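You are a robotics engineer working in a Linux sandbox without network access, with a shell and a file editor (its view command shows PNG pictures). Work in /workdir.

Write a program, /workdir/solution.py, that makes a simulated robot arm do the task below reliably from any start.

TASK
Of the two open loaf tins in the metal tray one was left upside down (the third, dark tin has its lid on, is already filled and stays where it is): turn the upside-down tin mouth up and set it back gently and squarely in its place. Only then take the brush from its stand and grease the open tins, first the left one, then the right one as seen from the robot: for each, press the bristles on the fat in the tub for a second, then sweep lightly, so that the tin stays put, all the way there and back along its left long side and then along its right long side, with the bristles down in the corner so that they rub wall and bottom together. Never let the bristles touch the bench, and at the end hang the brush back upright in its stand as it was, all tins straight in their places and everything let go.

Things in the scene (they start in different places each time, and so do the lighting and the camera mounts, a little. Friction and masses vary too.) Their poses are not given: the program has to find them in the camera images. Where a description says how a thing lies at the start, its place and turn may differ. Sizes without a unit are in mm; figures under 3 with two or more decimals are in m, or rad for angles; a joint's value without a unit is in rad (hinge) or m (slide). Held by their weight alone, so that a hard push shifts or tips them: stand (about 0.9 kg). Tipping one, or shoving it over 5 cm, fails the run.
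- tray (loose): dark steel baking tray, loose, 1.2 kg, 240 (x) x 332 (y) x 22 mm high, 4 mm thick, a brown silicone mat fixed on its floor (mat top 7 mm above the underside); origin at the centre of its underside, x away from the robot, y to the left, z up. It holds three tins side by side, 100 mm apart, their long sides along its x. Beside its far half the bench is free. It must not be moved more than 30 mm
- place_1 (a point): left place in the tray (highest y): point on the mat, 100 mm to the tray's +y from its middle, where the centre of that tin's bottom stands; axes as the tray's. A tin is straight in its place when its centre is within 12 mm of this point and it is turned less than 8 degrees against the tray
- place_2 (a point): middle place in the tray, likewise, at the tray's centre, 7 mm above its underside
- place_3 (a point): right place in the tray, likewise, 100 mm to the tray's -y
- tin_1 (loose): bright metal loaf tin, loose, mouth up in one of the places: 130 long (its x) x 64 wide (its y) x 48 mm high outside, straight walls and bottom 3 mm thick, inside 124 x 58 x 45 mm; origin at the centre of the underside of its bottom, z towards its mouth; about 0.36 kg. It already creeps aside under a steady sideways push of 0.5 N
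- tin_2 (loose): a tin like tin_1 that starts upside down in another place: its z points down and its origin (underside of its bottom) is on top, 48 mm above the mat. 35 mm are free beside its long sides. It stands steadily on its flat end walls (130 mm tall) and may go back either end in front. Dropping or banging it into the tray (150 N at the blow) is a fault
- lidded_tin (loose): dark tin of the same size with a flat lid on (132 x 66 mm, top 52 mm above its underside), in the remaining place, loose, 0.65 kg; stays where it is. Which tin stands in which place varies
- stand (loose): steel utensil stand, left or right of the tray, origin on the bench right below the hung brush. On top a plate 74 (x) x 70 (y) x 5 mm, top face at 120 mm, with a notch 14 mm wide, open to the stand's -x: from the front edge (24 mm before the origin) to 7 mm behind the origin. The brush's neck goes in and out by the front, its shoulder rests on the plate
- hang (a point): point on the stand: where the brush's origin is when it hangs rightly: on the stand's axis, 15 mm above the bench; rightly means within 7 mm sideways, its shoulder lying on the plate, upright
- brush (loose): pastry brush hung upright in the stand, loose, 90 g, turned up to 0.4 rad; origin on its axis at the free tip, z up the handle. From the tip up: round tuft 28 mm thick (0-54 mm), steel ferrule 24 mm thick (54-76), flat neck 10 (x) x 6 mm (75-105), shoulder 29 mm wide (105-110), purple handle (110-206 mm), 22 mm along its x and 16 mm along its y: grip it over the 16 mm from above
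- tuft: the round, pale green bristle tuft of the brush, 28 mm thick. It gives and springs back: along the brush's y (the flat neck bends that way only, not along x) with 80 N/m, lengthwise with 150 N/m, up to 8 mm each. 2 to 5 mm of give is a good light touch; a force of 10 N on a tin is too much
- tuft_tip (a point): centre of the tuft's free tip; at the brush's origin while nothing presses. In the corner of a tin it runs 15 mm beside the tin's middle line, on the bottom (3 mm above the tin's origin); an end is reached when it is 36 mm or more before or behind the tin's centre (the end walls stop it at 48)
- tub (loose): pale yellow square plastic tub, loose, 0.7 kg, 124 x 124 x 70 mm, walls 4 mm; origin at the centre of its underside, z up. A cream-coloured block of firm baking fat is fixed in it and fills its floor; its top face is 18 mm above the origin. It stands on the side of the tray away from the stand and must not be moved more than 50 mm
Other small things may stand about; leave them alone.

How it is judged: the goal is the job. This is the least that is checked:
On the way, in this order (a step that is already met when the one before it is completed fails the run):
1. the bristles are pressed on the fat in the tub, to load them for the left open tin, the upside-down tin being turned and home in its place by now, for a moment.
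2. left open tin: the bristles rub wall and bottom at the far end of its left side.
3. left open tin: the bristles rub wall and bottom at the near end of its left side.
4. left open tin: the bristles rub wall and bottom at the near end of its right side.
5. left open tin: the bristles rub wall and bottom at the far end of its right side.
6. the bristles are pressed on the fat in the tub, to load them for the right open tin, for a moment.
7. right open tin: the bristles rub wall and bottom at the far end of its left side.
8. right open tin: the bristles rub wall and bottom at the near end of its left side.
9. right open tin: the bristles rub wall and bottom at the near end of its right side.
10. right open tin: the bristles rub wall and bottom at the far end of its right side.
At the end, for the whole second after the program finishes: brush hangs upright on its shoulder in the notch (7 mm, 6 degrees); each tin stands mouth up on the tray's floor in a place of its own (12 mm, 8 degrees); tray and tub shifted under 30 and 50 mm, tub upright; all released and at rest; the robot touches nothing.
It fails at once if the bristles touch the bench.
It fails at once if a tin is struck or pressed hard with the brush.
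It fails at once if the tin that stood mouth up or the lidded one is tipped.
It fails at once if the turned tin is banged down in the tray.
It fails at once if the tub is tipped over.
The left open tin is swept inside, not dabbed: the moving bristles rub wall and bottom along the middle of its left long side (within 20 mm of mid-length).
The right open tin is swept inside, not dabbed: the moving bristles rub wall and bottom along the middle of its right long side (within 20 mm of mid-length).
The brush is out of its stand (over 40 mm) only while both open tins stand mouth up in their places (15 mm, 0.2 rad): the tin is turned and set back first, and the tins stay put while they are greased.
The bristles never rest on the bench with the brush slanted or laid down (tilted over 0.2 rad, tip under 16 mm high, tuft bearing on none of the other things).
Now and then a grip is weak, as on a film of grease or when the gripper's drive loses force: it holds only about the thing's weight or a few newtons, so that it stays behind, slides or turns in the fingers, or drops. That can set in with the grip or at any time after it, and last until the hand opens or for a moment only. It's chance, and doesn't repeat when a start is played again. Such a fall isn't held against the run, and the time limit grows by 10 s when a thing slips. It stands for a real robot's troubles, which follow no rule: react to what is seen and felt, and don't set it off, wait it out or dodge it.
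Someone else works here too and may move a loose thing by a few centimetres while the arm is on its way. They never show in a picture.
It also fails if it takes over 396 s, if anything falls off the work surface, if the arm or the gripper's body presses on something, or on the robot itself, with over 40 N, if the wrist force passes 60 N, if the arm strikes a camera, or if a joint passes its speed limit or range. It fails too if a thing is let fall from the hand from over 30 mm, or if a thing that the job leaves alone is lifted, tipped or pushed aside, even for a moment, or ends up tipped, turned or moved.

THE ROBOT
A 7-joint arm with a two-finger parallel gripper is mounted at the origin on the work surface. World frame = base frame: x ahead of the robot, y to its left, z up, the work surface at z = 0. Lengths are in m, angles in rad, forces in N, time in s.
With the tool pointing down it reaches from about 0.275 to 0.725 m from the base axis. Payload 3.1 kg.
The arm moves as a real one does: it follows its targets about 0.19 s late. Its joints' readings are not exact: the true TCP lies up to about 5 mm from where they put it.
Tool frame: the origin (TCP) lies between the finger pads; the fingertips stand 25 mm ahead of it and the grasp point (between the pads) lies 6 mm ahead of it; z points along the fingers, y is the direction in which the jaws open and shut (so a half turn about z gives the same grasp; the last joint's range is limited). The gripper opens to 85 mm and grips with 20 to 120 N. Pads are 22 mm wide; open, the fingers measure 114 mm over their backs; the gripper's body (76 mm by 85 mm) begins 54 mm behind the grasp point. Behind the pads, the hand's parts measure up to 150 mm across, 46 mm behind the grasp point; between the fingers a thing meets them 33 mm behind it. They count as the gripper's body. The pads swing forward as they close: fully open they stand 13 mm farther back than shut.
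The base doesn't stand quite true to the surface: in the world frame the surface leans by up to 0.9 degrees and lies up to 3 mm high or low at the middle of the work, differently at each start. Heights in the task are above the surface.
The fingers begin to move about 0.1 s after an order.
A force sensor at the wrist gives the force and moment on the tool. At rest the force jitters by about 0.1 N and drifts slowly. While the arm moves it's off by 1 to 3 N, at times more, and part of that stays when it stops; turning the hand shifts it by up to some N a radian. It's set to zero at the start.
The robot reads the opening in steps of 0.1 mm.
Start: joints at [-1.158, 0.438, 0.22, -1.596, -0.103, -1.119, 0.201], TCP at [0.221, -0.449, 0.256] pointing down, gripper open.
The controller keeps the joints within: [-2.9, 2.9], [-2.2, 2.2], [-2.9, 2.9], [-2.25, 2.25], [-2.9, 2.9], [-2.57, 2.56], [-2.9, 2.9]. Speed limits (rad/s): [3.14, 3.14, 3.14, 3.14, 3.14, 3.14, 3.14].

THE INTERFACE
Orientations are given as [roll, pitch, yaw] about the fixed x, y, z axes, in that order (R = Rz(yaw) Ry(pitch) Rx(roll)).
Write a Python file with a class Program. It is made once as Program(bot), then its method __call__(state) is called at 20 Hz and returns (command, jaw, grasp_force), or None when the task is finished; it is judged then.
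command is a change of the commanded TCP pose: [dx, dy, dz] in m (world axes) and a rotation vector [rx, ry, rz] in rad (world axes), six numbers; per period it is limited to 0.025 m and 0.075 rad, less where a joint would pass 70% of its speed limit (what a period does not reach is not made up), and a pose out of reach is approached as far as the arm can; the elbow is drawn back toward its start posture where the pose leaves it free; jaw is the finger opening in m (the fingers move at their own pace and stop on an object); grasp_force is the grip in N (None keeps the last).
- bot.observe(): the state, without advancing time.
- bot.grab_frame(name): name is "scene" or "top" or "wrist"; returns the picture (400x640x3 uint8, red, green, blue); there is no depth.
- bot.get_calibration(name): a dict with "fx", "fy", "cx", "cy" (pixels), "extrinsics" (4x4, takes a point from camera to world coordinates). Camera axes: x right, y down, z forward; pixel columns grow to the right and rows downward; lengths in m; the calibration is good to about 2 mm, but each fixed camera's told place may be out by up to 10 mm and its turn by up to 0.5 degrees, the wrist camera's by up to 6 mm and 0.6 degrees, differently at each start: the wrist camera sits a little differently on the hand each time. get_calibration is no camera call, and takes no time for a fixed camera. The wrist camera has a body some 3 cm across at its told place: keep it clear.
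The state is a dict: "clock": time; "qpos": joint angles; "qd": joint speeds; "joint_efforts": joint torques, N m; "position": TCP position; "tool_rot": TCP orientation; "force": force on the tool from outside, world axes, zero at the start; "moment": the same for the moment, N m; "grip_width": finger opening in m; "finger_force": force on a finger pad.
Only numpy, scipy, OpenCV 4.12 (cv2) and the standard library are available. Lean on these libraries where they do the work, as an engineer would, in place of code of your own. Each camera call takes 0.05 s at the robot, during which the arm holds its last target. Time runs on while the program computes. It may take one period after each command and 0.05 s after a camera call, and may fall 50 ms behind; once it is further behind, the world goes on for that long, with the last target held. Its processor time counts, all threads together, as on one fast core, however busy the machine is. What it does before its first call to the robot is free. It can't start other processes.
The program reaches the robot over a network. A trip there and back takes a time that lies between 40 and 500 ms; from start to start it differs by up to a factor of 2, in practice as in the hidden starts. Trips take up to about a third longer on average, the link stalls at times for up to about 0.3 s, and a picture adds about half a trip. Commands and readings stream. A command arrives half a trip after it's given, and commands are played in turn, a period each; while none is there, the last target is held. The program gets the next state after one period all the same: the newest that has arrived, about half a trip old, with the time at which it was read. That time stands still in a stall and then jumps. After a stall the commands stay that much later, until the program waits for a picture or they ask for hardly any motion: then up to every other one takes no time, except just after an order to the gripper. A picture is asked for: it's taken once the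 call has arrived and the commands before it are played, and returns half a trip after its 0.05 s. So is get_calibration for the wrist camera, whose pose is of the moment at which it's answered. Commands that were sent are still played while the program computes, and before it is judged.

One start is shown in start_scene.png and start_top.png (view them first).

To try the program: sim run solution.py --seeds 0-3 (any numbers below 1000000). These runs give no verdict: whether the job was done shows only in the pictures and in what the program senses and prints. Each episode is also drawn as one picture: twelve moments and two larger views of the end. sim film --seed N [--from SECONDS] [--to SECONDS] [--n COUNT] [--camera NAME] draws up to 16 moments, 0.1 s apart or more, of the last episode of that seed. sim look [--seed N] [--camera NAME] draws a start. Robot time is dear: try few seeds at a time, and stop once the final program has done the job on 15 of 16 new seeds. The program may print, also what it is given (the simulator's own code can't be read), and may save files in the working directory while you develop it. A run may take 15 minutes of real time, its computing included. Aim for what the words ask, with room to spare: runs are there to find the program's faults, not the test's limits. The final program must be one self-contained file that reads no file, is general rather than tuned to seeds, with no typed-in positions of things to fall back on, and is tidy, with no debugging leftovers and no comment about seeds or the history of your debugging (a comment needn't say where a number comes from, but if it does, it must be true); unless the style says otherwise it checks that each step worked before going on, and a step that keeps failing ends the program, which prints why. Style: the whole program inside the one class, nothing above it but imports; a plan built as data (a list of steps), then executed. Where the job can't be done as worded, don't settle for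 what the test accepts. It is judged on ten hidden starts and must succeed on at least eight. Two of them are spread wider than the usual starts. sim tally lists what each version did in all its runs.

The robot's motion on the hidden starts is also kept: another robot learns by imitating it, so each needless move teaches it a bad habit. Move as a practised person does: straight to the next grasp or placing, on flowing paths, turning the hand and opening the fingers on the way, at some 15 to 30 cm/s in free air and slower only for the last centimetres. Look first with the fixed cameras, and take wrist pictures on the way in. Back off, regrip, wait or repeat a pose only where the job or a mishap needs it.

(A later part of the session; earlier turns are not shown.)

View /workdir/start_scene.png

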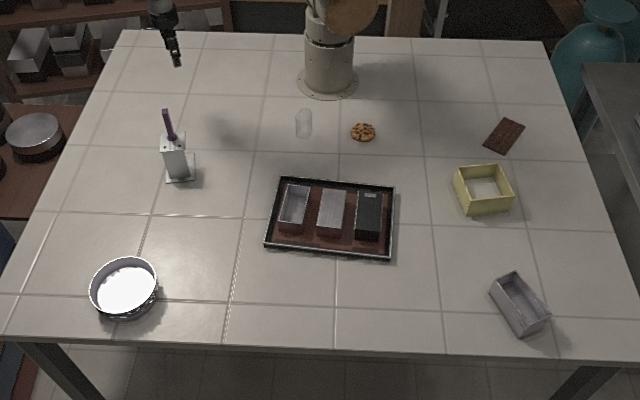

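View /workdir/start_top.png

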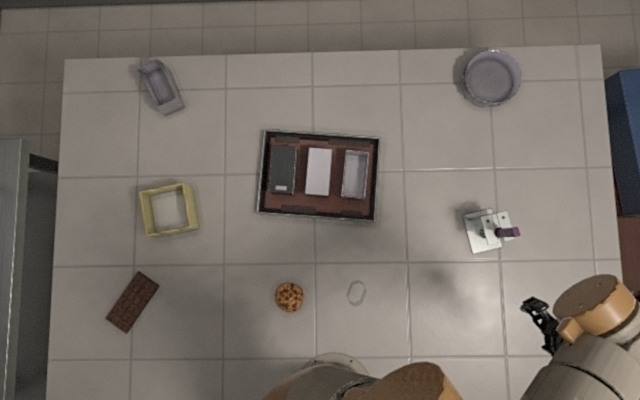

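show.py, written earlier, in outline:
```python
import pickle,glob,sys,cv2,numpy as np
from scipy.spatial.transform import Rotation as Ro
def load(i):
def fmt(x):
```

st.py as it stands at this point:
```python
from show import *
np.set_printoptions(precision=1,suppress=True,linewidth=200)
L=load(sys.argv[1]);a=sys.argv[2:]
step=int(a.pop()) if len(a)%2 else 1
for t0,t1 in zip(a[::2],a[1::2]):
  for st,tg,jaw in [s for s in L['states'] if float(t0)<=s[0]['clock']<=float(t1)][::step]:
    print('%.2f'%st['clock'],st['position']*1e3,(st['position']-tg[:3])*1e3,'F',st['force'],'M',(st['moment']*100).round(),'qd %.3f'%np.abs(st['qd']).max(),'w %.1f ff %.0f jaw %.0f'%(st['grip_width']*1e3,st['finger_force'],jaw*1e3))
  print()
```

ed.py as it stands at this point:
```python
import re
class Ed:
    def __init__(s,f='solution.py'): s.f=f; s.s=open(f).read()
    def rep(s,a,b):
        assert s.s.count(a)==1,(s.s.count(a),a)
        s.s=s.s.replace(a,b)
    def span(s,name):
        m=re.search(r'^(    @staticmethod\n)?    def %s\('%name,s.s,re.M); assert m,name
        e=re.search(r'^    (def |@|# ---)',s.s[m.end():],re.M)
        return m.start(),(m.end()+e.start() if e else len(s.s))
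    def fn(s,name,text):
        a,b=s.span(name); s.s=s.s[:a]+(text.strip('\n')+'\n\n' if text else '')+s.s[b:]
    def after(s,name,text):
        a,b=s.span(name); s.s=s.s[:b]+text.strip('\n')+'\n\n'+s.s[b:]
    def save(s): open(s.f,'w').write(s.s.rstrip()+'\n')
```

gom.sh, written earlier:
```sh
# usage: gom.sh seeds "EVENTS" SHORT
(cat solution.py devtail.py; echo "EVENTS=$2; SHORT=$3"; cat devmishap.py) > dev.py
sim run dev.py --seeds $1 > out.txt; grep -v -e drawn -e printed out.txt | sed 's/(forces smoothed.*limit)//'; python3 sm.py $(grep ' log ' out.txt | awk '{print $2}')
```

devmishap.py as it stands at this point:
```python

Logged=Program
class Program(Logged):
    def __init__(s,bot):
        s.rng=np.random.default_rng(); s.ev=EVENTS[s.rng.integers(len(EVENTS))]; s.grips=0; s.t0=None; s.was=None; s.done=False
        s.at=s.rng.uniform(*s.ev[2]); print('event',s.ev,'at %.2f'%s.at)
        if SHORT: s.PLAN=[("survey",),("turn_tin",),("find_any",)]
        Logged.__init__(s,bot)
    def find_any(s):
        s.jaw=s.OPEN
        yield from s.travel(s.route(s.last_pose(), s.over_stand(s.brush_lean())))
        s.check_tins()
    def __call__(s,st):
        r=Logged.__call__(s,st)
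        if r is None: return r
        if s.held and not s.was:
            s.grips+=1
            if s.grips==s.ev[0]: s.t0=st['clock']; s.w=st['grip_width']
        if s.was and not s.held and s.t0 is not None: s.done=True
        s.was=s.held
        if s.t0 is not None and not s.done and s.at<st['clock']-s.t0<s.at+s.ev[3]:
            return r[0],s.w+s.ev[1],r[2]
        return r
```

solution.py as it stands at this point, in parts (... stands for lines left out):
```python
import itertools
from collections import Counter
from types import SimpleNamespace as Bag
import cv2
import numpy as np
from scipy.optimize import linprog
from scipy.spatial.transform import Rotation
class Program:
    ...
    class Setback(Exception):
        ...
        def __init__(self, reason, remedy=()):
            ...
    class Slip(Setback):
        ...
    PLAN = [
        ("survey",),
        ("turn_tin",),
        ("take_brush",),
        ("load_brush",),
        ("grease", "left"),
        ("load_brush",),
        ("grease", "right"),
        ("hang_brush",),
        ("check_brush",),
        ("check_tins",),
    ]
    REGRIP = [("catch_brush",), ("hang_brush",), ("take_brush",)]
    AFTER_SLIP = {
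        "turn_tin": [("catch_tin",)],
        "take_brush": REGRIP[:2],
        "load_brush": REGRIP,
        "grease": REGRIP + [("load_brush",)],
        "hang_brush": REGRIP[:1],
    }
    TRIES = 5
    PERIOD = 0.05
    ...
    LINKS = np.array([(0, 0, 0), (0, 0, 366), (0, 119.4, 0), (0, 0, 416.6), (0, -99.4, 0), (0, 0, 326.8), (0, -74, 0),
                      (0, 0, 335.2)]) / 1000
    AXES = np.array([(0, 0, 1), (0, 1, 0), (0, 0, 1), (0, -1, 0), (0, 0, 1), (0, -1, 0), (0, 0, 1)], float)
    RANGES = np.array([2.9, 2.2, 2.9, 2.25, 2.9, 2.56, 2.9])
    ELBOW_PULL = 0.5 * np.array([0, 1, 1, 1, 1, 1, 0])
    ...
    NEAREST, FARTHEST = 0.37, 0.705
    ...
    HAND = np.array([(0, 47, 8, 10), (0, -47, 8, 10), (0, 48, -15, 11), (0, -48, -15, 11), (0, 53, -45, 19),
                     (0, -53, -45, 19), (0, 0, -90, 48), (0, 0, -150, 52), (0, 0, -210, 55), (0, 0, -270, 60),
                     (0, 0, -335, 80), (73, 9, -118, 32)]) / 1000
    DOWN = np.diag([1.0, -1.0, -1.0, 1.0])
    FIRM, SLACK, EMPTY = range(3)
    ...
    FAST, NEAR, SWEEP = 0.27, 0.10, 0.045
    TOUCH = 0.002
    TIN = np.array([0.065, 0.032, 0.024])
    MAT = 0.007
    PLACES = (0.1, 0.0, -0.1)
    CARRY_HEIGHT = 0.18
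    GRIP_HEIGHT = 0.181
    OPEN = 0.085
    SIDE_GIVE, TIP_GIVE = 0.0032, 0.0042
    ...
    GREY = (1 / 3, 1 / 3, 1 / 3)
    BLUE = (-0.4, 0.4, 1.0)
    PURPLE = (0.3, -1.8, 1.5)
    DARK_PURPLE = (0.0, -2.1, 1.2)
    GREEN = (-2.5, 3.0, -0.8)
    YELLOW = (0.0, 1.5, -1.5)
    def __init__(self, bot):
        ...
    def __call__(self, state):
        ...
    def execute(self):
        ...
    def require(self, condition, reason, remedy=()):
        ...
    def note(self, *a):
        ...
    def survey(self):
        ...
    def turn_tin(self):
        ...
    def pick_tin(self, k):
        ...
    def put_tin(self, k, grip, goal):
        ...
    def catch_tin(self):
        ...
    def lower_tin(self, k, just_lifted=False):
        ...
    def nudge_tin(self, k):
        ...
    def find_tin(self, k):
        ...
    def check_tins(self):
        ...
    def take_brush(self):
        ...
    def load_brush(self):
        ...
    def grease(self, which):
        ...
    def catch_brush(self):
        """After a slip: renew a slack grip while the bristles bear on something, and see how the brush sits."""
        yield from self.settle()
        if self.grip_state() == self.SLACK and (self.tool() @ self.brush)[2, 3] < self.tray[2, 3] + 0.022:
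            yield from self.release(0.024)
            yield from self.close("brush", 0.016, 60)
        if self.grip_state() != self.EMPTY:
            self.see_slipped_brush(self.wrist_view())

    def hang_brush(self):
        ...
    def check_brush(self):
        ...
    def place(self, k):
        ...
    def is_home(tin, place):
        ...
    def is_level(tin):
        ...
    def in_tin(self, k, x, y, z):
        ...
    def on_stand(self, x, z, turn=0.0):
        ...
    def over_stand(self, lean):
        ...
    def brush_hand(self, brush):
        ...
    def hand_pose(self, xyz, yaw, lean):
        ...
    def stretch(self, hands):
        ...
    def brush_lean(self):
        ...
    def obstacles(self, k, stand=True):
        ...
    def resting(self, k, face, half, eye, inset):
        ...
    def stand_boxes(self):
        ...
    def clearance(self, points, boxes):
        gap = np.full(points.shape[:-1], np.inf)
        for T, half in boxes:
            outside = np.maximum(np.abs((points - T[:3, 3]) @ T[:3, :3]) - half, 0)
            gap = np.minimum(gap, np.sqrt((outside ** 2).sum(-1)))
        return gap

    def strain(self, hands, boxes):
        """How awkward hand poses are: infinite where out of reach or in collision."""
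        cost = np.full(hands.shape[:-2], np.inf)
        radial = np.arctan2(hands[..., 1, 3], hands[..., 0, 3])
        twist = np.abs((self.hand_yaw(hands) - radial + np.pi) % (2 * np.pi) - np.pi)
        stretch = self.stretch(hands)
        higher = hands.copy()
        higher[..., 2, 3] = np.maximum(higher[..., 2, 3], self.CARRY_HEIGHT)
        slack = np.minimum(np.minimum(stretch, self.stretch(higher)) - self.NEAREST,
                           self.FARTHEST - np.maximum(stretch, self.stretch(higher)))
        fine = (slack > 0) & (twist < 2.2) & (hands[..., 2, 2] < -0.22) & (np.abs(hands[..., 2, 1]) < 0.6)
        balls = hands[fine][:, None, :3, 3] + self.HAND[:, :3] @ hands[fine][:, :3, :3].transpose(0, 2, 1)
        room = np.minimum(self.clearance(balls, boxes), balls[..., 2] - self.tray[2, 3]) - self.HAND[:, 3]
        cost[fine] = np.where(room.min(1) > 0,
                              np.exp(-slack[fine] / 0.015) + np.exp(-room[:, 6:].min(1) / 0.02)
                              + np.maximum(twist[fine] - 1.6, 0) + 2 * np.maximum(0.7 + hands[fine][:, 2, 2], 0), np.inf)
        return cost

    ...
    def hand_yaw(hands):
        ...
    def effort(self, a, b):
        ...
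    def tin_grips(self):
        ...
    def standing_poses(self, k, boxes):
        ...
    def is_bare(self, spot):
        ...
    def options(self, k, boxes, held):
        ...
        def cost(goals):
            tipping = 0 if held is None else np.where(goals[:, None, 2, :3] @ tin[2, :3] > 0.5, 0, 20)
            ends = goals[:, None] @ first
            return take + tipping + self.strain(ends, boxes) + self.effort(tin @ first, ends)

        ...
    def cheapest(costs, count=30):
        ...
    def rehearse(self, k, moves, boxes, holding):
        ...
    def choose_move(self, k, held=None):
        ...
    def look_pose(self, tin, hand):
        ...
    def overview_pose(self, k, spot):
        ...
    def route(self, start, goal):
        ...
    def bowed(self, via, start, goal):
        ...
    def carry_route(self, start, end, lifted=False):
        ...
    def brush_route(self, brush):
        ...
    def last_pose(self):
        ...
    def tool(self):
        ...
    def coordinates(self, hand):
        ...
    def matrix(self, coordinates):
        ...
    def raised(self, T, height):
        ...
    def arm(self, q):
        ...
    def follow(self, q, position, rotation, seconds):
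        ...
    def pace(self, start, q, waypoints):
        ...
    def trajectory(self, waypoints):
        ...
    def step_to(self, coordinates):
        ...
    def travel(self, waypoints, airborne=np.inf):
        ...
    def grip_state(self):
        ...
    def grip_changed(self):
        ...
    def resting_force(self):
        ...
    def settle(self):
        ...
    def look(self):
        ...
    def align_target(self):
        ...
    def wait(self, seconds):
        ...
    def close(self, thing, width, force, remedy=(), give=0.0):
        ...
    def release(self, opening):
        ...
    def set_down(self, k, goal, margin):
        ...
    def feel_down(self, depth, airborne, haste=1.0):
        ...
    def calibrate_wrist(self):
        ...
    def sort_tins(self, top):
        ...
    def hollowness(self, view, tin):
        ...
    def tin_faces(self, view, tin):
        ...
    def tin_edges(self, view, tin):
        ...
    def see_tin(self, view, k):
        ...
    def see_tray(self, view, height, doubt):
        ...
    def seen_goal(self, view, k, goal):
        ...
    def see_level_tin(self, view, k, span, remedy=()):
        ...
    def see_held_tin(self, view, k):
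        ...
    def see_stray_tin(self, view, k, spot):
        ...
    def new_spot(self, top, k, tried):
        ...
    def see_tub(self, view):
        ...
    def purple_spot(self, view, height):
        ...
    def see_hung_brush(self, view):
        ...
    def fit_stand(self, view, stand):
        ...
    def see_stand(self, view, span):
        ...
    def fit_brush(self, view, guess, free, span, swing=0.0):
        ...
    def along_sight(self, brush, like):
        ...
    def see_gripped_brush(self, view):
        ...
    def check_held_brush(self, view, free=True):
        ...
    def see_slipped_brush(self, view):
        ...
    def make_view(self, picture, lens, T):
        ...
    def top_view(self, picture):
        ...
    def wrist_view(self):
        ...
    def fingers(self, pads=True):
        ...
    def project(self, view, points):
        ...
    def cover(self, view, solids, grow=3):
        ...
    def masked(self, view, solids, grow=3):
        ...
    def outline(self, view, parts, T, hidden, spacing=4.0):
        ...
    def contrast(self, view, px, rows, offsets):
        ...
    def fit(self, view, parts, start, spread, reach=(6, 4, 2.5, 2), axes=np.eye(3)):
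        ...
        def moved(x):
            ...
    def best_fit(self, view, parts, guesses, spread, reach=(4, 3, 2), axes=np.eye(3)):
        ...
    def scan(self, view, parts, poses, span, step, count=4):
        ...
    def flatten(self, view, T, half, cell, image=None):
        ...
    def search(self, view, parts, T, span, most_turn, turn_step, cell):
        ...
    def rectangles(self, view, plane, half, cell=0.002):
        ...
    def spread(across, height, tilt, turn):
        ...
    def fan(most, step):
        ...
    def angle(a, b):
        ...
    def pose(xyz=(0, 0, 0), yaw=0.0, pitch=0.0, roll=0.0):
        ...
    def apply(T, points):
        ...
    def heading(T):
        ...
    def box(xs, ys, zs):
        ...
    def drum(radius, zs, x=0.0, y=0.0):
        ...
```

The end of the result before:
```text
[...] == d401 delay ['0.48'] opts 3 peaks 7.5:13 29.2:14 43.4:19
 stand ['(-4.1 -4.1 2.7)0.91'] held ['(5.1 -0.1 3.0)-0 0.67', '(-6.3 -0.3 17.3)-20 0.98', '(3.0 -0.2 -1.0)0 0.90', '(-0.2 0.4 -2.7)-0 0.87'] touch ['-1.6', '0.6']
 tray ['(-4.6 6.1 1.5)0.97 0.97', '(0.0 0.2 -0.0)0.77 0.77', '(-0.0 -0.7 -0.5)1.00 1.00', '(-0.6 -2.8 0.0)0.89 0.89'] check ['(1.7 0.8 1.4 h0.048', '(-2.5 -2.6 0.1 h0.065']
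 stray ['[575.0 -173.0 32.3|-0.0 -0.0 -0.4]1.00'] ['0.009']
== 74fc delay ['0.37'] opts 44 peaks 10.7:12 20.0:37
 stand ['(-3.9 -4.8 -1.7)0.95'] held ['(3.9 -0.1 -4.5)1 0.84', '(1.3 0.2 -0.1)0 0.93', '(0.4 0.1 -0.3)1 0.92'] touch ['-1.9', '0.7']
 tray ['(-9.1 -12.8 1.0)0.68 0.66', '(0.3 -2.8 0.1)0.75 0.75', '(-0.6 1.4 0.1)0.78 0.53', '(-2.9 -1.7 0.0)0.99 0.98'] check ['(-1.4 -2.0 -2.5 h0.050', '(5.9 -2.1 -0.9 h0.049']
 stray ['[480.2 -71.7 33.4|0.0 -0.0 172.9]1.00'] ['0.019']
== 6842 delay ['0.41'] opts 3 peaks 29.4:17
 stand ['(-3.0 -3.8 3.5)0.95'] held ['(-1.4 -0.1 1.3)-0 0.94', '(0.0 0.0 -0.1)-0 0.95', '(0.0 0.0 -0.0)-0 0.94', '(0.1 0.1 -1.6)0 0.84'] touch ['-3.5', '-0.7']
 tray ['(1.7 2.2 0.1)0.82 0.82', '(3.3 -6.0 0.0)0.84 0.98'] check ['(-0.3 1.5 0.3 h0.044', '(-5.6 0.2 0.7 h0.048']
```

```bash
cd /workdir && python3 - <<'E'
from show import *
for id in ['a532','d401','74fc','6842']:
    L=load(id);print(id,' '.join('%.0f:%.1f/%.0f'%(s[0]['clock'],s[0]['grip_width']*1e3,s[0]['finger_force']) for s in L['states'][::16] if s[2]==0))
E
python3 show.py a532 held set standing closed; sim film --seed 19 --from 21 --to 52 --n 16 --camera scene; python3 st.py 74fc 19.6 20.5 2
```

```text
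a532 7:62.9/90 8:62.9/90 9:62.9/90 10:62.9/90 10:62.9/90 12:62.9/90 12:62.9/90 13:62.9/90 14:62.9/90 20:85.0/0 21:62.9/89 22:62.9/89 23:63.9/31 24:63.9/31 25:63.9/31 26:63.9/31 27:63.9/31 28:63.9/31 31:85.0/0 32:62.9/90 33:62.9/90 34:62.9/90 35:62.8/95 37:62.8/95 38:62.8/95 39:62.8/95 39:62.8/95 41:62.8/95 41:62.8/95 42:62.8/95 43:62.8/95 47:85.0/0 48:63.0/90 48:63.0/89 49:63.0/89 50:63.0/89 51:63.0/89 52:63.0/89 53:63.0/89 54:63.0/89 54:63.0/89
d401 7:78.3/0 8:63.9/7 10:63.9/5 11:63.9/6 11:63.9/4 21:84.9/0 22:62.9/90 22:62.9/88 23:62.9/88 24:62.9/88 25:62.9/88 26:62.9/88 27:62.9/88 28:62.9/88 28:62.9/88 35:85.0/0 36:62.7/91 37:62.7/91 38:62.7/91 39:62.7/91 40:62.7/91 41:62.7/91 42:62.7/91 43:62.7/91
74fc 8:81.6/0 9:63.9/4 10:63.9/4 20:85.0/0 20:62.8/91 21:62.8/90 22:62.8/90 23:62.8/90 24:62.8/90 25:62.8/90 26:62.8/90 26:62.8/90 35:62.8/94 36:62.8/94 36:62.8/94 37:62.8/94 38:62.8/94 39:62.8/94 40:62.8/94 41:62.8/94 42:62.8/94
6842 7:85.0/0 7:62.9/89 8:62.9/89 9:62.9/89 10:62.9/89 11:63.8/10 12:63.8/10 14:63.8/10 14:63.8/10 15:63.8/10 16:63.8/10 23:62.7/92 24:62.7/92 24:62.7/92 25:62.7/92 27:62.7/92 27:62.7/92 28:62.7/92 29:62.7/92
7.1 #2 closed 0.063 89.685
10.8 #3 held [-0.3 -0.0 -0.3|0.2 0.7 -0.0] 0.905
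14.7 #3 set [584.3 19.5 68.6|48.3 89.9 140.7] [584.8 18.8 73.4|98.2 90.0 -169.4]
18.7 #4 standing [-3.4 -7.3 1.7|-0.7 0.2 -1.0] 0.890
20.6 #4 closed 0.063 89.304
23.2 #5 held [-1.2 0.9 1.0|0.1 -0.8 0.8] 0.759
23.2 #5 held [-0.9 0.8 0.0|0.1 -1.9 1.0] 0.869
25.6 #6 held [-3.0 0.1 0.3|-0.2 -0.2 0.2] 0.901
28.4 #6 set [584.6 19.1 75.3|95.5 90.0 -172.0] [584.8 18.8 73.4|98.2 90.0 -169.4]
29.9 #7 standing [3.4 0.9 0.0|1.2 0.0 -0.7] 0.951
31.8 #7 closed 0.063 90.314
35.5 #8 held [-9.6 0.1 -7.5|0.1 0.5 0.4] 0.649
35.5 #8 held [-2.7 -0.3 -10.4|0.1 7.6 -0.1] 0.941
36.6 #9 held [0.8 0.0 -0.1|0.2 0.4 0.0] 0.908
39.9 #10 held [-1.2 0.1 0.1|0.1 0.5 -0.0] 0.841
43.6 #10 set [584.3 19.2 70.7|-148.3 89.9 124.1] [584.8 18.8 73.4|-81.8 90.0 -169.4]
45.2 #11 standing [1.0 1.0 2.2|0.1 -0.5 -0.2] 0.994
47.2 #11 closed 0.063 89.692
51.5 #12 held [-3.7 -0.1 -0.9|-0.0 0.1 0.1] 0.940
55.2 #12 set [649.2 3.4 32.9|-0.0 -0.0 -8.8] [649.3 3.7 32.4|-0.0 0.0 -8.8]
picture: /workdir/pics/part_3_19.png
19.64 [525.6 -77.7  48.1] [ 0.4 -0.2  0.4] F [-0.5 -0.5  0.3] M [ -3. -31.   0.] qd 0.014 w 85.0 ff 0 jaw 0
19.74 [525.7 -77.7  47.8] [ 0.5 -0.2 -1.9] F [ 0.2 -0.1  0.4] M [ -4. -32.   1.] qd 0.007 w 85.0 ff 0 jaw 0
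19.84 [525.6 -77.6  47.6] [ 0.4 -0.1 -2.2] F [-0.  -0.1  0.2] M [ -3. -31.   1.] qd 0.003 w 81.6 ff 0 jaw 0
19.94 [525.5 -77.6  47.5] [ 0.3 -0.1 -2.3] F [-0.2 -0.2  0.2] M [ -3. -31.  -1.] qd 0.004 w 68.1 ff 0 jaw 0
20.04 [526.1 -77.3  47.9] [ 0.9  0.2 -1.8] F [11.9  2.3 35.3] M [118.  -5. -43.] qd 0.081 w 62.8 ff 95 jaw 0
20.14 [526.1 -77.4  48. ] [ 0.9  0.2 -2.5] F [ 2.3  0.8 13.2] M [ 40.  10. -18.] qd 0.015 w 62.8 ff 92 jaw 0
20.24 [526.1 -77.4  48. ] [ 0.9  0.2 -5. ] F [ 2.   2.  10.4] M [ 54.  -5. -20.] qd 0.004 w 62.8 ff 91 jaw 0
20.34 [526.1 -77.4  48. ] [  0.9   0.1 -10.7] F [ 2.1  2.3 11.8] M [ 59.   2. -22.] qd 0.004 w 62.8 ff 91 jaw 0
20.44 [526.1 -77.4  48. ] [  0.9   0.1 -20.7] F [ 2.2  1.7 11.7] M [ 51.   1. -21.] qd 0.003 w 62.8 ff 91 jaw 0
```

View /workdir/pics/part_3_19.png

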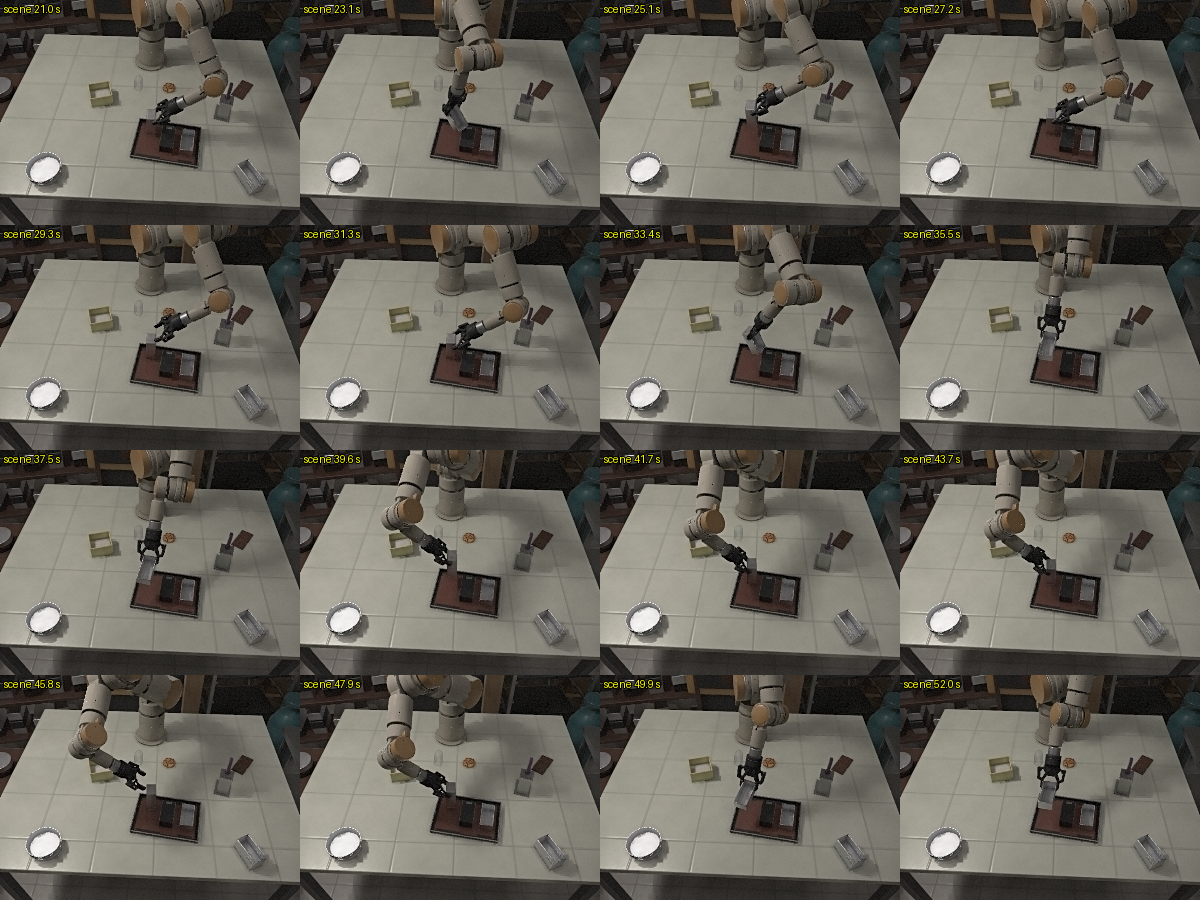

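```bash
cd /workdir && python3 - <<'E'
from ed import Ed
e=Ed()
e.rep("def strain(self, hands, boxes):","def strain(self, hands, boxes, leeway=0.0):")
e.rep("""                           self.FARTHEST - np.maximum(stretch, self.stretch(higher)))""","""                           self.FARTHEST - np.maximum(stretch, self.stretch(higher))) + leeway""")
e.rep("self.strain(ends, boxes) + self.effort(tin @ first, ends)","self.strain(ends, boxes, 0.02 * (held is not None)) + self.effort(tin @ first, ends)")
e.save()
s=open('devmishap.py').read()
s=s.replace('''        if SHORT: s.PLAN''','''        if SHORT==2: s.PLAN=[("survey",),("skip",),("take_brush",),("load_brush",),("grease","left"),("hang_brush",),("check_brush",)]
        if SHORT==1: s.PLAN''').replace('''    def find_any''','''    def skip(s):
        s.tins={k:T for k,T in s.tins.items() if T[2,2]>0}; s.confirmed=set(s.tins)
    def find_any''')
open('devmishap.py','w').write(s)
E
sh gom.sh 14-17 "[(1,.002,(0,.5),60),(1,.00068,(16,22),60),(1,.00085,(3,5),.12),(1,.00075,(17,22),1.0)]" 2
```

```text
seed 14: ran (12.89 s, 0.78 s of it while the program computed)
  peaks : {'wrist_N': 3.63, 'joint_speed': 0.21}
    event (1, 0.00068, (16, 22), 60) at 17.02
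    log a6c6
    9.8 s, take_brush: the grip gives way
    Traceback (most recent call last):
      File "/workdir/dev.py", line 1364, in __call__
        try: r=Base.__call__(s,st)
               ~~~~~~~~~~~~~^^^^^^
      File "/workdir/dev.py", line 110, in __call__
        command = next(self.script, None)
      File "/workdir/dev.py", line 119, in execute
        yield from getattr(self, name)(*arguments) or ()
      File "/workdir/dev.py", line 354, in catch_brush
        self.see_slipped_brush(self.wrist_view())
        ~~~~~~~~~~~~~~~~~~~~~~^^^^^^^^^^^^^^^^^^^
      File "/workdir/dev.py", line 1099, in see_slipped_brush
        seen, quality = self.fit_brush(view, self.brush_seen, free, (0.004, 0.001, 0.03))
                        ~~~~~~~~~~~~~~^^^^^^^^^^^^^^^^^^^^^^^^^^^^^^^^^^^^^^^^^^^^^^^^^^^
      File "/workdir/dev.py", line 1054, in fit_brush
        parts += free * [(tuft, self.GREEN, 1, handle, collar, ferrule)]
                 ~~~~~^~~~~~~~~~~~~~~~~~~~~~~~~~~~~~~~~~~~~~~~~~~~~~~~~~
    TypeError: can't multiply sequence by non-int of type 'numpy.bool'
seed 15: ran (30.61 s, 1.4 s of it while the program computed)
  peaks : {'wrist_N': 2.82, 'joint_speed': 0.25}
    event (1, 0.00075, (17, 22), 1.0) at 17.85
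    log 2d93
    27.2 s, grease: the grip gives way
    Traceback (most recent call last):
      File "/workdir/dev.py", line 1364, in __call__
        try: r=Base.__call__(s,st)
               ~~~~~~~~~~~~~^^^^^^
      File "/workdir/dev.py", line 110, in __call__
        command = next(self.script, None)
      File "/workdir/dev.py", line 119, in execute
        yield from getattr(self, name)(*arguments) or ()
      File "/workdir/dev.py", line 354, in catch_brush
        self.see_slipped_brush(self.wrist_view())
        ~~~~~~~~~~~~~~~~~~~~~~^^^^^^^^^^^^^^^^^^^
      File "/workdir/dev.py", line 1099, in see_slipped_brush
        seen, quality = self.fit_brush(view, self.brush_seen, free, (0.004, 0.001, 0.03))
                        ~~~~~~~~~~~~~~^^^^^^^^^^^^^^^^^^^^^^^^^^^^^^^^^^^^^^^^^^^^^^^^^^^
      File "/workdir/dev.py", line 1054, in fit_brush
        parts += free * [(tuft, self.GREEN, 1, handle, collar, ferrule)]
                 ~~~~~^~~~~~~~~~~~~~~~~~~~~~~~~~~~~~~~~~~~~~~~~~~~~~~~~~
    TypeError: can't multiply sequence by non-int of type 'numpy.bool'
seed 16: ran (12.6 s, 0.95 s of it while the program computed)
  peaks : {'wrist_N': 6.59, 'joint_speed': 0.26}
    event (1, 0.002, (0, 0.5), 60) at 0.23
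    log 1aa7
    9.3 s, take_brush: the grip gives way
    Traceback (most recent call last):
      File "/workdir/dev.py", line 1364, in __call__
        try: r=Base.__call__(s,st)
               ~~~~~~~~~~~~~^^^^^^
      File "/workdir/dev.py", line 110, in __call__
        command = next(self.script, None)
      File "/workdir/dev.py", line 119, in execute
        yield from getattr(self, name)(*arguments) or ()
      File "/workdir/dev.py", line 354, in catch_brush
        self.see_slipped_brush(self.wrist_view())
        ~~~~~~~~~~~~~~~~~~~~~~^^^^^^^^^^^^^^^^^^^
      File "/workdir/dev.py", line 1099, in see_slipped_brush
        seen, quality = self.fit_brush(view, self.brush_seen, free, (0.004, 0.001, 0.03))
                        ~~~~~~~~~~~~~~^^^^^^^^^^^^^^^^^^^^^^^^^^^^^^^^^^^^^^^^^^^^^^^^^^^
      File "/workdir/dev.py", line 1054, in fit_brush
        parts += free * [(tuft, self.GREEN, 1, handle, collar, ferrule)]
                 ~~~~~^~~~~~~~~~~~~~~~~~~~~~~~~~~~~~~~~~~~~~~~~~~~~~~~~~
    TypeError: can't multiply sequence by non-int of type 'numpy.bool'
seed 17: ran (30.42 s, 1.2 s of it while the program computed)
  peaks : {'wrist_N': 2.77, 'joint_speed': 0.27}
    event (1, 0.00068, (16, 22), 60) at 18.03
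    log 0c10
    27.2 s, grease: the grip gives way
    Traceback (most recent call last):
      File "/workdir/dev.py", line 1364, in __call__
        try: r=Base.__call__(s,st)
               ~~~~~~~~~~~~~^^^^^^
      File "/workdir/dev.py", line 110, in __call__
        command = next(self.script, None)
      File "/workdir/dev.py", line 119, in execute
        yield from getattr(self, name)(*arguments) or ()
      File "/workdir/dev.py", line 354, in catch_brush
        self.see_slipped_brush(self.wrist_view())
        ~~~~~~~~~~~~~~~~~~~~~~^^^^^^^^^^^^^^^^^^^
      File "/workdir/dev.py", line 1099, in see_slipped_brush
        seen, quality = self.fit_brush(view, self.brush_seen, free, (0.004, 0.001, 0.03))
                        ~~~~~~~~~~~~~~^^^^^^^^^^^^^^^^^^^^^^^^^^^^^^^^^^^^^^^^^^^^^^^^^^^
      File "/workdir/dev.py", line 1054, in fit_brush
        parts += free * [(tuft, self.GREEN, 1, handle, collar, ferrule)]
                 ~~~~~^~~~~~~~~~~~~~~~~~~~~~~~~~~~~~~~~~~~~~~~~~~~~~~~~~
    TypeError: can't multiply sequence by non-int of type 'numpy.bool'
4 run
== a6c6 delay ['0.43'] opts 0 peaks 
 stand [] held [] touch []
 tray [] check []
 collar ['(-0.3 -0.0 15.0) -21 1.00 0.78'] gripped ['(-1.9 0.6 -2.0)0.91'] inhand q  []
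 fat [] corner []
== 2d93 delay ['0.42'] opts 0 peaks 
 stand [] held [] touch []
 tray [] check []
 collar ['(0.0 0.0 15.0) -10 1.00 1.00'] gripped ['(-0.6 0.6 -2.2)1.00'] inhand q 1.00/0.9 0.95/0.4 0.93/0.5 0.97/0.8 []
 fat ['7.1@5.6'] corner ['3.6@3.7 y17.6 x-41.4']
== 1aa7 delay ['0.38'] opts 0 peaks 
 stand [] held [] touch []
 tray [] check []
 collar ['(-0.4 0.1 15.0) 3 1.00 0.82'] gripped ['(-0.7 -0.1 -2.9)0.97'] inhand q  []
 fat [] corner []
== 0c10 delay ['0.38'] opts 0 peaks 
 stand [] held [] touch []
 tray [] check []
 collar ['(-0.4 0.1 15.0) 17 1.00 1.00'] gripped ['(-0.3 0.2 -0.2)0.93'] inhand q 0.92/1.3 0.81/1.4 0.82/0.1 0.90/0.4 []
 fat ['8.0@4.9'] corner ['3.8@3.3 y17.4 x-40.6']
```

```bash
cd /workdir && python3 st.py a6c6 8.3 11 | cut -c1-25,45-; sed -i 's/parts += free \* \[(tuft, self.GREEN, 1, handle, collar, ferrule)\]/parts += [(tuft, self.GREEN, 1, handle, collar, ferrule)] if free else []/' solution.py; grep -n ' \* \[\|\] \* ' solution.py | cut -c1-170
```

```text
8.32 [420.5 421.  205.1] [-0.2  0.3  0.1] M [ 1.  5. -0.] qd 0.142 w 55.0 ff 0 jaw 55
8.38 [420.6 420.8 202.5] [-0.2  0.1  0.1] M [2. 5. 1.] qd 0.111 w 55.0 ff 0 jaw 55
8.43 [420.7 420.7 200.6] [-0.5 -0.1 -0. ] M [-1.  3.  1.] qd 0.075 w 55.0 ff 0 jaw 0
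8.47 [421.  420.6 199.5] [-0.2  0.3  0. ] M [ 0.  3. -2.] qd 0.065 w 55.0 ff 0 jaw 0
8.53 [421.4 420.6 198.9] 3 0.1 0.1] M [-0.  5. -2.] qd 0.061 w 55.0 ff 0 jaw 0
8.57 [421.5 420.3 198.5] .2  0.1 -0.2] M [ 2.  3. -2.] qd 0.053 w 55.0 ff 0 jaw 0
8.62 [421.2 420.1 198. ] [-0.2 -0.  -0.1] M [ 1.  4. -1.] qd 0.054 w 55.0 ff 0 jaw 0
8.68 [420.7 419.9 197.6] [-0.1  0.   0.2] M [ 0.  6. -2.] qd 0.048 w 55.0 ff 0 jaw 0
8.72 [420.4 419.6 197.2] [0.2 0.4 0.1] M [ 0.  4. -0.] qd 0.050 w 55.0 ff 0 jaw 0
8.78 [420.1 419.3 196.8] [ 0.2  0.  -0. ] M [-1.  4. -1.] qd 0.045 w 54.5 ff 0 jaw 0
8.82 [419.9 419.1 196.5] [-0.2 -0.1 -0.3] M [-2.  6. -0.] qd 0.049 w 47.9 ff 0 jaw 0
8.88 [420.1 419.3 196.7] [-0.1  0.2 -0.2] M [-1.  5.  1.] qd 0.047 w 40.5 ff 0 jaw 0
8.93 [420.4 419.7 197. ] [-0.1  0.1 -0.2] M [2. 4. 1.] qd 0.044 w 33.0 ff 0 jaw 0
8.97 [420.7 420.  197.2] [ 0.1  0.2 -0.2] M [-1.  4. -1.] qd 0.043 w 25.5 ff 0 jaw 0
9.03 [420.8 420.1 197.3] [-0.1  0.4 -0.3] M [-1.  3.  0.] qd 0.042 w 18.0 ff 0 jaw 0
9.07 [421.  420.4 197.6] [ 0.6  1.3 -0.7] M [12. -5.  1.] qd 0.038 w 15.3 ff 61 jaw 0
9.12 [420.9 420.3 197.5] [-0.4  0.   2.8] M [-10.   7.   0.] qd 0.040 w 15.3 ff 61 jaw 0
9.72 [421.  420.7 197.4] [-0.3 -0.1 -0.1] M [-3.  3.  0.] qd 0.005 w 15.8 ff 27 jaw 0
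9.77 [421.1 420.7 197.5] [-0.3 -0.  -0.5] M [-2.  5.  0.] qd 0.002 w 15.8 ff 25 jaw 0
9.82 [421.1 420.6 197.5] [-0.3 -0.  -0.3] M [0. 7. 0.] qd 0.003 w 15.8 ff 25 jaw 0
9.87 [421.1 420.7 197.5] [-0.3  0.1 -0.8] M [0. 6. 0.] qd 0.003 w 15.8 ff 25 jaw 24
9.92 [421.1 420.7 197.5] [-0.3  0.  -0.8] M [ 1.  6. -1.] qd 0.004 w 15.8 ff 25 jaw 24
9.97 [421.1 420.6 197.5] [-0.3 -0.  -0.9] M [-1.  6. -0.] qd 0.005 w 15.8 ff 25 jaw 24
10.02 [421.2 420.6 197.5] [-0.3 -0.1 -0.9] M [-0.  6. -1.] qd 0.007 w 15.8 ff 25 jaw 24
10.07 [421.2 420.6 197.6] [-0.1 -0.  -1.1] M [-1.  6. -1.] qd 0.019 w 15.8 ff 25 jaw 24
10.12 [421.2 420.7 197.7]0.1 -0.1 -0.8] M [0. 6. 1.] qd 0.022 w 15.8 ff 25 jaw 24
10.17 [421.3 420.7 197.9]0.   0.1 -0.7] M [ 1.  6. -1.] qd 0.026 w 15.8 ff 25 jaw 24
10.22 [421.3 420.8 197.9]0.1 -0.1  0.1] M [-0.  4. -0.] qd 0.029 w 17.1 ff 0 jaw 24
10.27 [421.3 420.8 197.8]0.2 -0.   0.2] M [1. 4. 1.] qd 0.030 w 23.3 ff 0 jaw 24
10.32 [421.3 420.8 197.7]0.1  0.1  0. ] M [ 1.  5. -0.] qd 0.031 w 23.9 ff 0 jaw 24
10.37 [421.2 420.8 197.7]0.2 -0.  -0.2] M [-0.  6.  1.] qd 0.030 w 24.0 ff 0 jaw 24
10.42 [421.2 420.8 197.7] [-0.1 -0.3  0.1] M [1. 3. 1.] qd 0.030 w 24.0 ff 0 jaw 24
10.47 [421.2 420.8 197.7]0.2 -0.3  0.2] M [0. 4. 0.] qd 0.027 w 24.0 ff 0 jaw 24
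10.52 [421.2 420.8 197.7]0.2 -0.3  0.1] M [-0.  4.  1.] qd 0.025 w 24.0 ff 0 jaw 24
10.57 [421.2 420.7 197.7]0.2 -0.2  0. ] M [-0.  6. -1.] qd 0.029 w 24.0 ff 0 jaw 0
10.62 [421.2 420.8 197.7]0.2 -0.2  0.1] M [-1.  4.  0.] qd 0.029 w 24.0 ff 0 jaw 0
10.67 [421.2 420.7 197.7]0.3 -0.1  0.1] M [-1.  4.  1.] qd 0.027 w 24.0 ff 0 jaw 0
10.72 [421.2 420.7 197.7]0.  -0.1  0.1] M [1. 4. 2.] qd 0.031 w 24.0 ff 0 jaw 0
10.77 [421.2 420.7 197.7]0.1 -0.2 -0.1] M [ 1.  5. -0.] qd 0.027 w 24.0 ff 0 jaw 0
10.82 [421.2 420.7 197.7]0.2 -0.2 -0. ] M [1. 5. 1.] qd 0.024 w 24.0 ff 0 jaw 0
10.87 [421.2 420.7 197.7]0.4 -0.4 -0.1] M [-1.  5.  1.] qd 0.028 w 24.0 ff 0 jaw 0
10.92 [421.2 420.7 197.7]0.1 -0.1  0.2] M [0. 6. 1.] qd 0.025 w 22.6 ff 0 jaw 0
10.97 [421.2 420.7 197.7]0.5  0.1  2.5] M [ 6.  7. -1.] qd 0.024 w 15.8 ff 12 jaw 0

369:            way = [(at(x, 0.014), 0.2), (at(max(x, -0.03), 0.012), self.NEAR), (at(0, 0.010), 0.06)] * int(x < -0.004)
451:            face[:3, 3] = eye + ray * (c + 2 * half[2] * face[2, 2] - eye[2]) / ray[2]
504:        spots = [(x, self.PLACES[k] * 0.95, self.MAT) for x in (-0.066, -0.033, 0, 0.033, 0.066)]
607:        via = a + share[:, None] * (b - a)
608:        if abs(a[5] - b[5]) > 1.5 or a[4] * b[4] < -0.2:
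619:        via[:, :3] += lifts[np.argmax(np.minimum(room, 0.02))] * hump[:, 0]
673:            R = R @ cv2.Rodrigues(self.AXES[i] * q[i])[0]
704:                forearm = places[4] + np.linspace(0, 1, 6)[:, None] * (places[5] - places[4])
705:                balls.append(np.r_[np.c_[forearm, [0.075] * 6], np.c_[point[:3] + self.HAND[6:, :3] @ R.T, self.HAND[6:, 3]]])
878:        return [(self.tin_body[self.tin_body[:, i] * eye[i] > 0], self.GREY, 0)
962:        things = [self.apply(T, self.box(*[(-1000, 1000)] * 3) * half) for T, half in self.obstacles(k)[:-4]]
1053:        parts = 2 * [(handle, self.DARK_PURPLE, 1, collar)] + [(collar, self.DARK_PURPLE, 1, handle)]
1139:            solids += pads * [self.box((-11, 11), (s * gap, s * (gap + 15)), (tip - 44, tip)),
1187:        tangent = normal[..., ::-1] * (1, -1)
1188:        at = (px[:, None] + offsets[None, :, None] * normal)
1217:            best = np.argmax(peaks * edge[:, 1:-1] * np.exp(-0.7 * (offsets[1:-1] / radius) ** 2), 1)
1221:            weight = peaks[i, best] * np.clip((mid - 0.012) / 0.04, 0, 1)
1265:        H = K @ to_camera[:3, [1, 0, 3]] @ np.array([[cell, 0, -n[1] * cell], [0, cell, -n[0] * cell], [0, 0, 1]])
```

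```bash
cd /workdir && python3 - <<'E'
from ed import Ed
e=Ed()
e.rep('''        if self.grip_state() == self.SLACK and (self.tool() @ self.brush)[2, 3] < self.tray[2, 3] + 0.022:
''','''        x, y, z = (np.linalg.inv(self.stand) @ self.tool() @ self.brush)[:3, 3]
        if self.grip_state() == self.SLACK and z < 0.024 and np.hypot(x, y) > 0.1:
''')
e.save()
E
sh gom.sh 14-17 "[(1,.002,(0,.5),60),(1,.00068,(16,22),60),(1,.00095,(3,5),.12),(1,.00095,(3,5),.12),(1,.00072,(3,5),60)]" 2
```

```text
seed 14: ran (54.56 s, 2.63 s of it while the program computed)
  peaks : {'wrist_N': 8.07, 'joint_speed': 0.24}
    event (1, 0.002, (0, 0.5), 60) at 0.20
    log 9171
    10.1 s, take_brush: the grip gives way
    Done.
seed 15: ran (54.03 s, 2.53 s of it while the program computed)
  peaks : {'wrist_N': 8.73, 'joint_speed': 0.25}
    event (1, 0.002, (0, 0.5), 60) at 0.02
    log e877
    9.6 s, take_brush: the grip gives way
    Done.
seed 16: ran (51.55 s, 2.33 s of it while the program computed)
  peaks : {'wrist_N': 6.34, 'joint_speed': 0.28}
    event (1, 0.002, (0, 0.5), 60) at 0.48
    log 1066
    9.1 s, take_brush: the grip gives way
    Done.
seed 17: ran (53.7 s, 4.94 s of it while the program computed)
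  peaks : {'wrist_N': 2.7, 'joint_speed': 0.38}
    event (1, 0.00072, (3, 5), 60) at 3.93
    log f6c2
    13.0 s, load_brush: the grip gives way
    17.1 s, hang_brush: the brush has moved in the fingers
    17.5 s, catch_brush: the brush is not to be seen in the hand
    19.6 s, hang_brush: the brush has moved in the fingers
    21.6 s, hang_brush: the brush has moved in the fingers
    23.6 s, hang_brush: the brush has moved in the fingers
    34.6 s, take_brush: the fingers do not get hold of the brush
    36.6 s, take_brush: the brush does not hang in its stand
    38.2 s, take_brush: the brush does not hang in its stand
    44.8 s, take_brush: the fingers do not get hold of the brush
    52.2 s, take_brush: the fingers do not get hold of the brush
    Stopped: take_brush keeps failing.
4 run
== 9171 delay ['0.43'] opts 0 peaks 
 stand [] held [] touch []
 tray [] check []
 collar ['(-0.2 0.2 15.0) -21 1.00 0.78', '(0.8 0.1 15.0) -21 1.00 0.96', '(0.2 0.4 15.0) -22 1.00 0.93'] gripped ['(-1.6 0.5 -2.3)0.91', '(-0.2 0.2 -0.8)0.89'] inhand q 0.94/1.2 0.80/0.5 0.75/0.7 0.89/0.4 0.89/0.3 0.84/0.5 ['[-2.3 2.1 -10.5|0.3 0.1 0.0]0.55']
 fat ['8.5@4.8'] corner ['4.1@4.1 y19.5 x-41.3', '6.3@4.0 y-17.4 x-41.4']
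== e877 delay ['0.42'] opts 0 peaks 
 stand [] held [] touch []
 tray [] check []
 collar ['(-0.0 0.1 15.0) -10 1.00 1.00', '(1.2 0.5 15.0) -11 1.00 0.83', '(0.8 -1.0 15.0) -11 1.00 0.96'] gripped ['(-0.5 0.6 -1.9)1.00', '(-0.8 1.0 -2.8)1.00'] inhand q 0.96/0.8 0.92/0.5 0.90/0.7 1.00/0.7 0.96/0.6 0.97/0.6 ['[-0.9 1.2 -11.9|0.0 0.1 -0.0]1.00']
 fat ['7.1@5.3'] corner ['5.2@3.6 y17.8 x-41.4', '5.2@4.9 y-17.3 x-41.2']
== 1066 delay ['0.38'] opts 0 peaks 
 stand [] held [] touch []
 tray [] check []
 collar ['(-0.6 0.0 15.0) 5 1.00 0.79', '(0.2 1.2 15.0) 4 1.00 0.86', '(1.2 -3.1 15.0) 6 1.00 0.96'] gripped ['(-0.7 0.1 -3.9)0.94', '(-0.7 0.5 -4.0)1.00'] inhand q 0.96/0.7 0.98/0.2 0.87/0.3 0.93/0.1 0.96/0.2 0.98/0.3 ['[0.2 0.2 -6.0|0.0 -0.0 0.0]0.94']
 fat ['5.2@5.1'] corner ['3.9@3.6 y17.3 x-41.1', '3.0@4.0 y-17.4 x-41.6']
== f6c2 delay ['0.38'] opts 0 peaks 
 stand [] held [] touch []
 tray [] check []
 collar ['(-0.6 0.1 15.0) 17 1.00 1.00', '(1.8 3.4 15.0) 34 0.53 0.74', '(3.5 4.7 15.0) 38 0.58 0.36', '(2.2 4.7 15.0) -48 0.57 0.38', '(2.2 6.7 15.0) -50 0.50 0.50', '(-0.5 5.6 15.0) 9 0.50 0.44'] gripped ['(-0.2 0.4 -0.1)0.93'] inhand q 0.82/0.8 0.36/11.3 0.22/0.6 0.05/2.0 0.42/12.5 0.48/1.9 ['[-100.2 -0.0 -3.1|-0.0 28.7 -0.0]0.50', '[-4.7 -0.0 -24.0|-0.0 -0.0 0.0]0.19', '[-25.8 -0.0 1.9|-0.0 8.6 0.0]0.48', '[42.0 1.0 4.8|0.0 -12.7 0.0]0.90', '[-29.3 0.0 -11.8|0.0 8.6 0.0]0.67', '[-1.5 1.0 -28.1|-0.0 -0.0 0.0]0.53']
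 fat [] corner []
```

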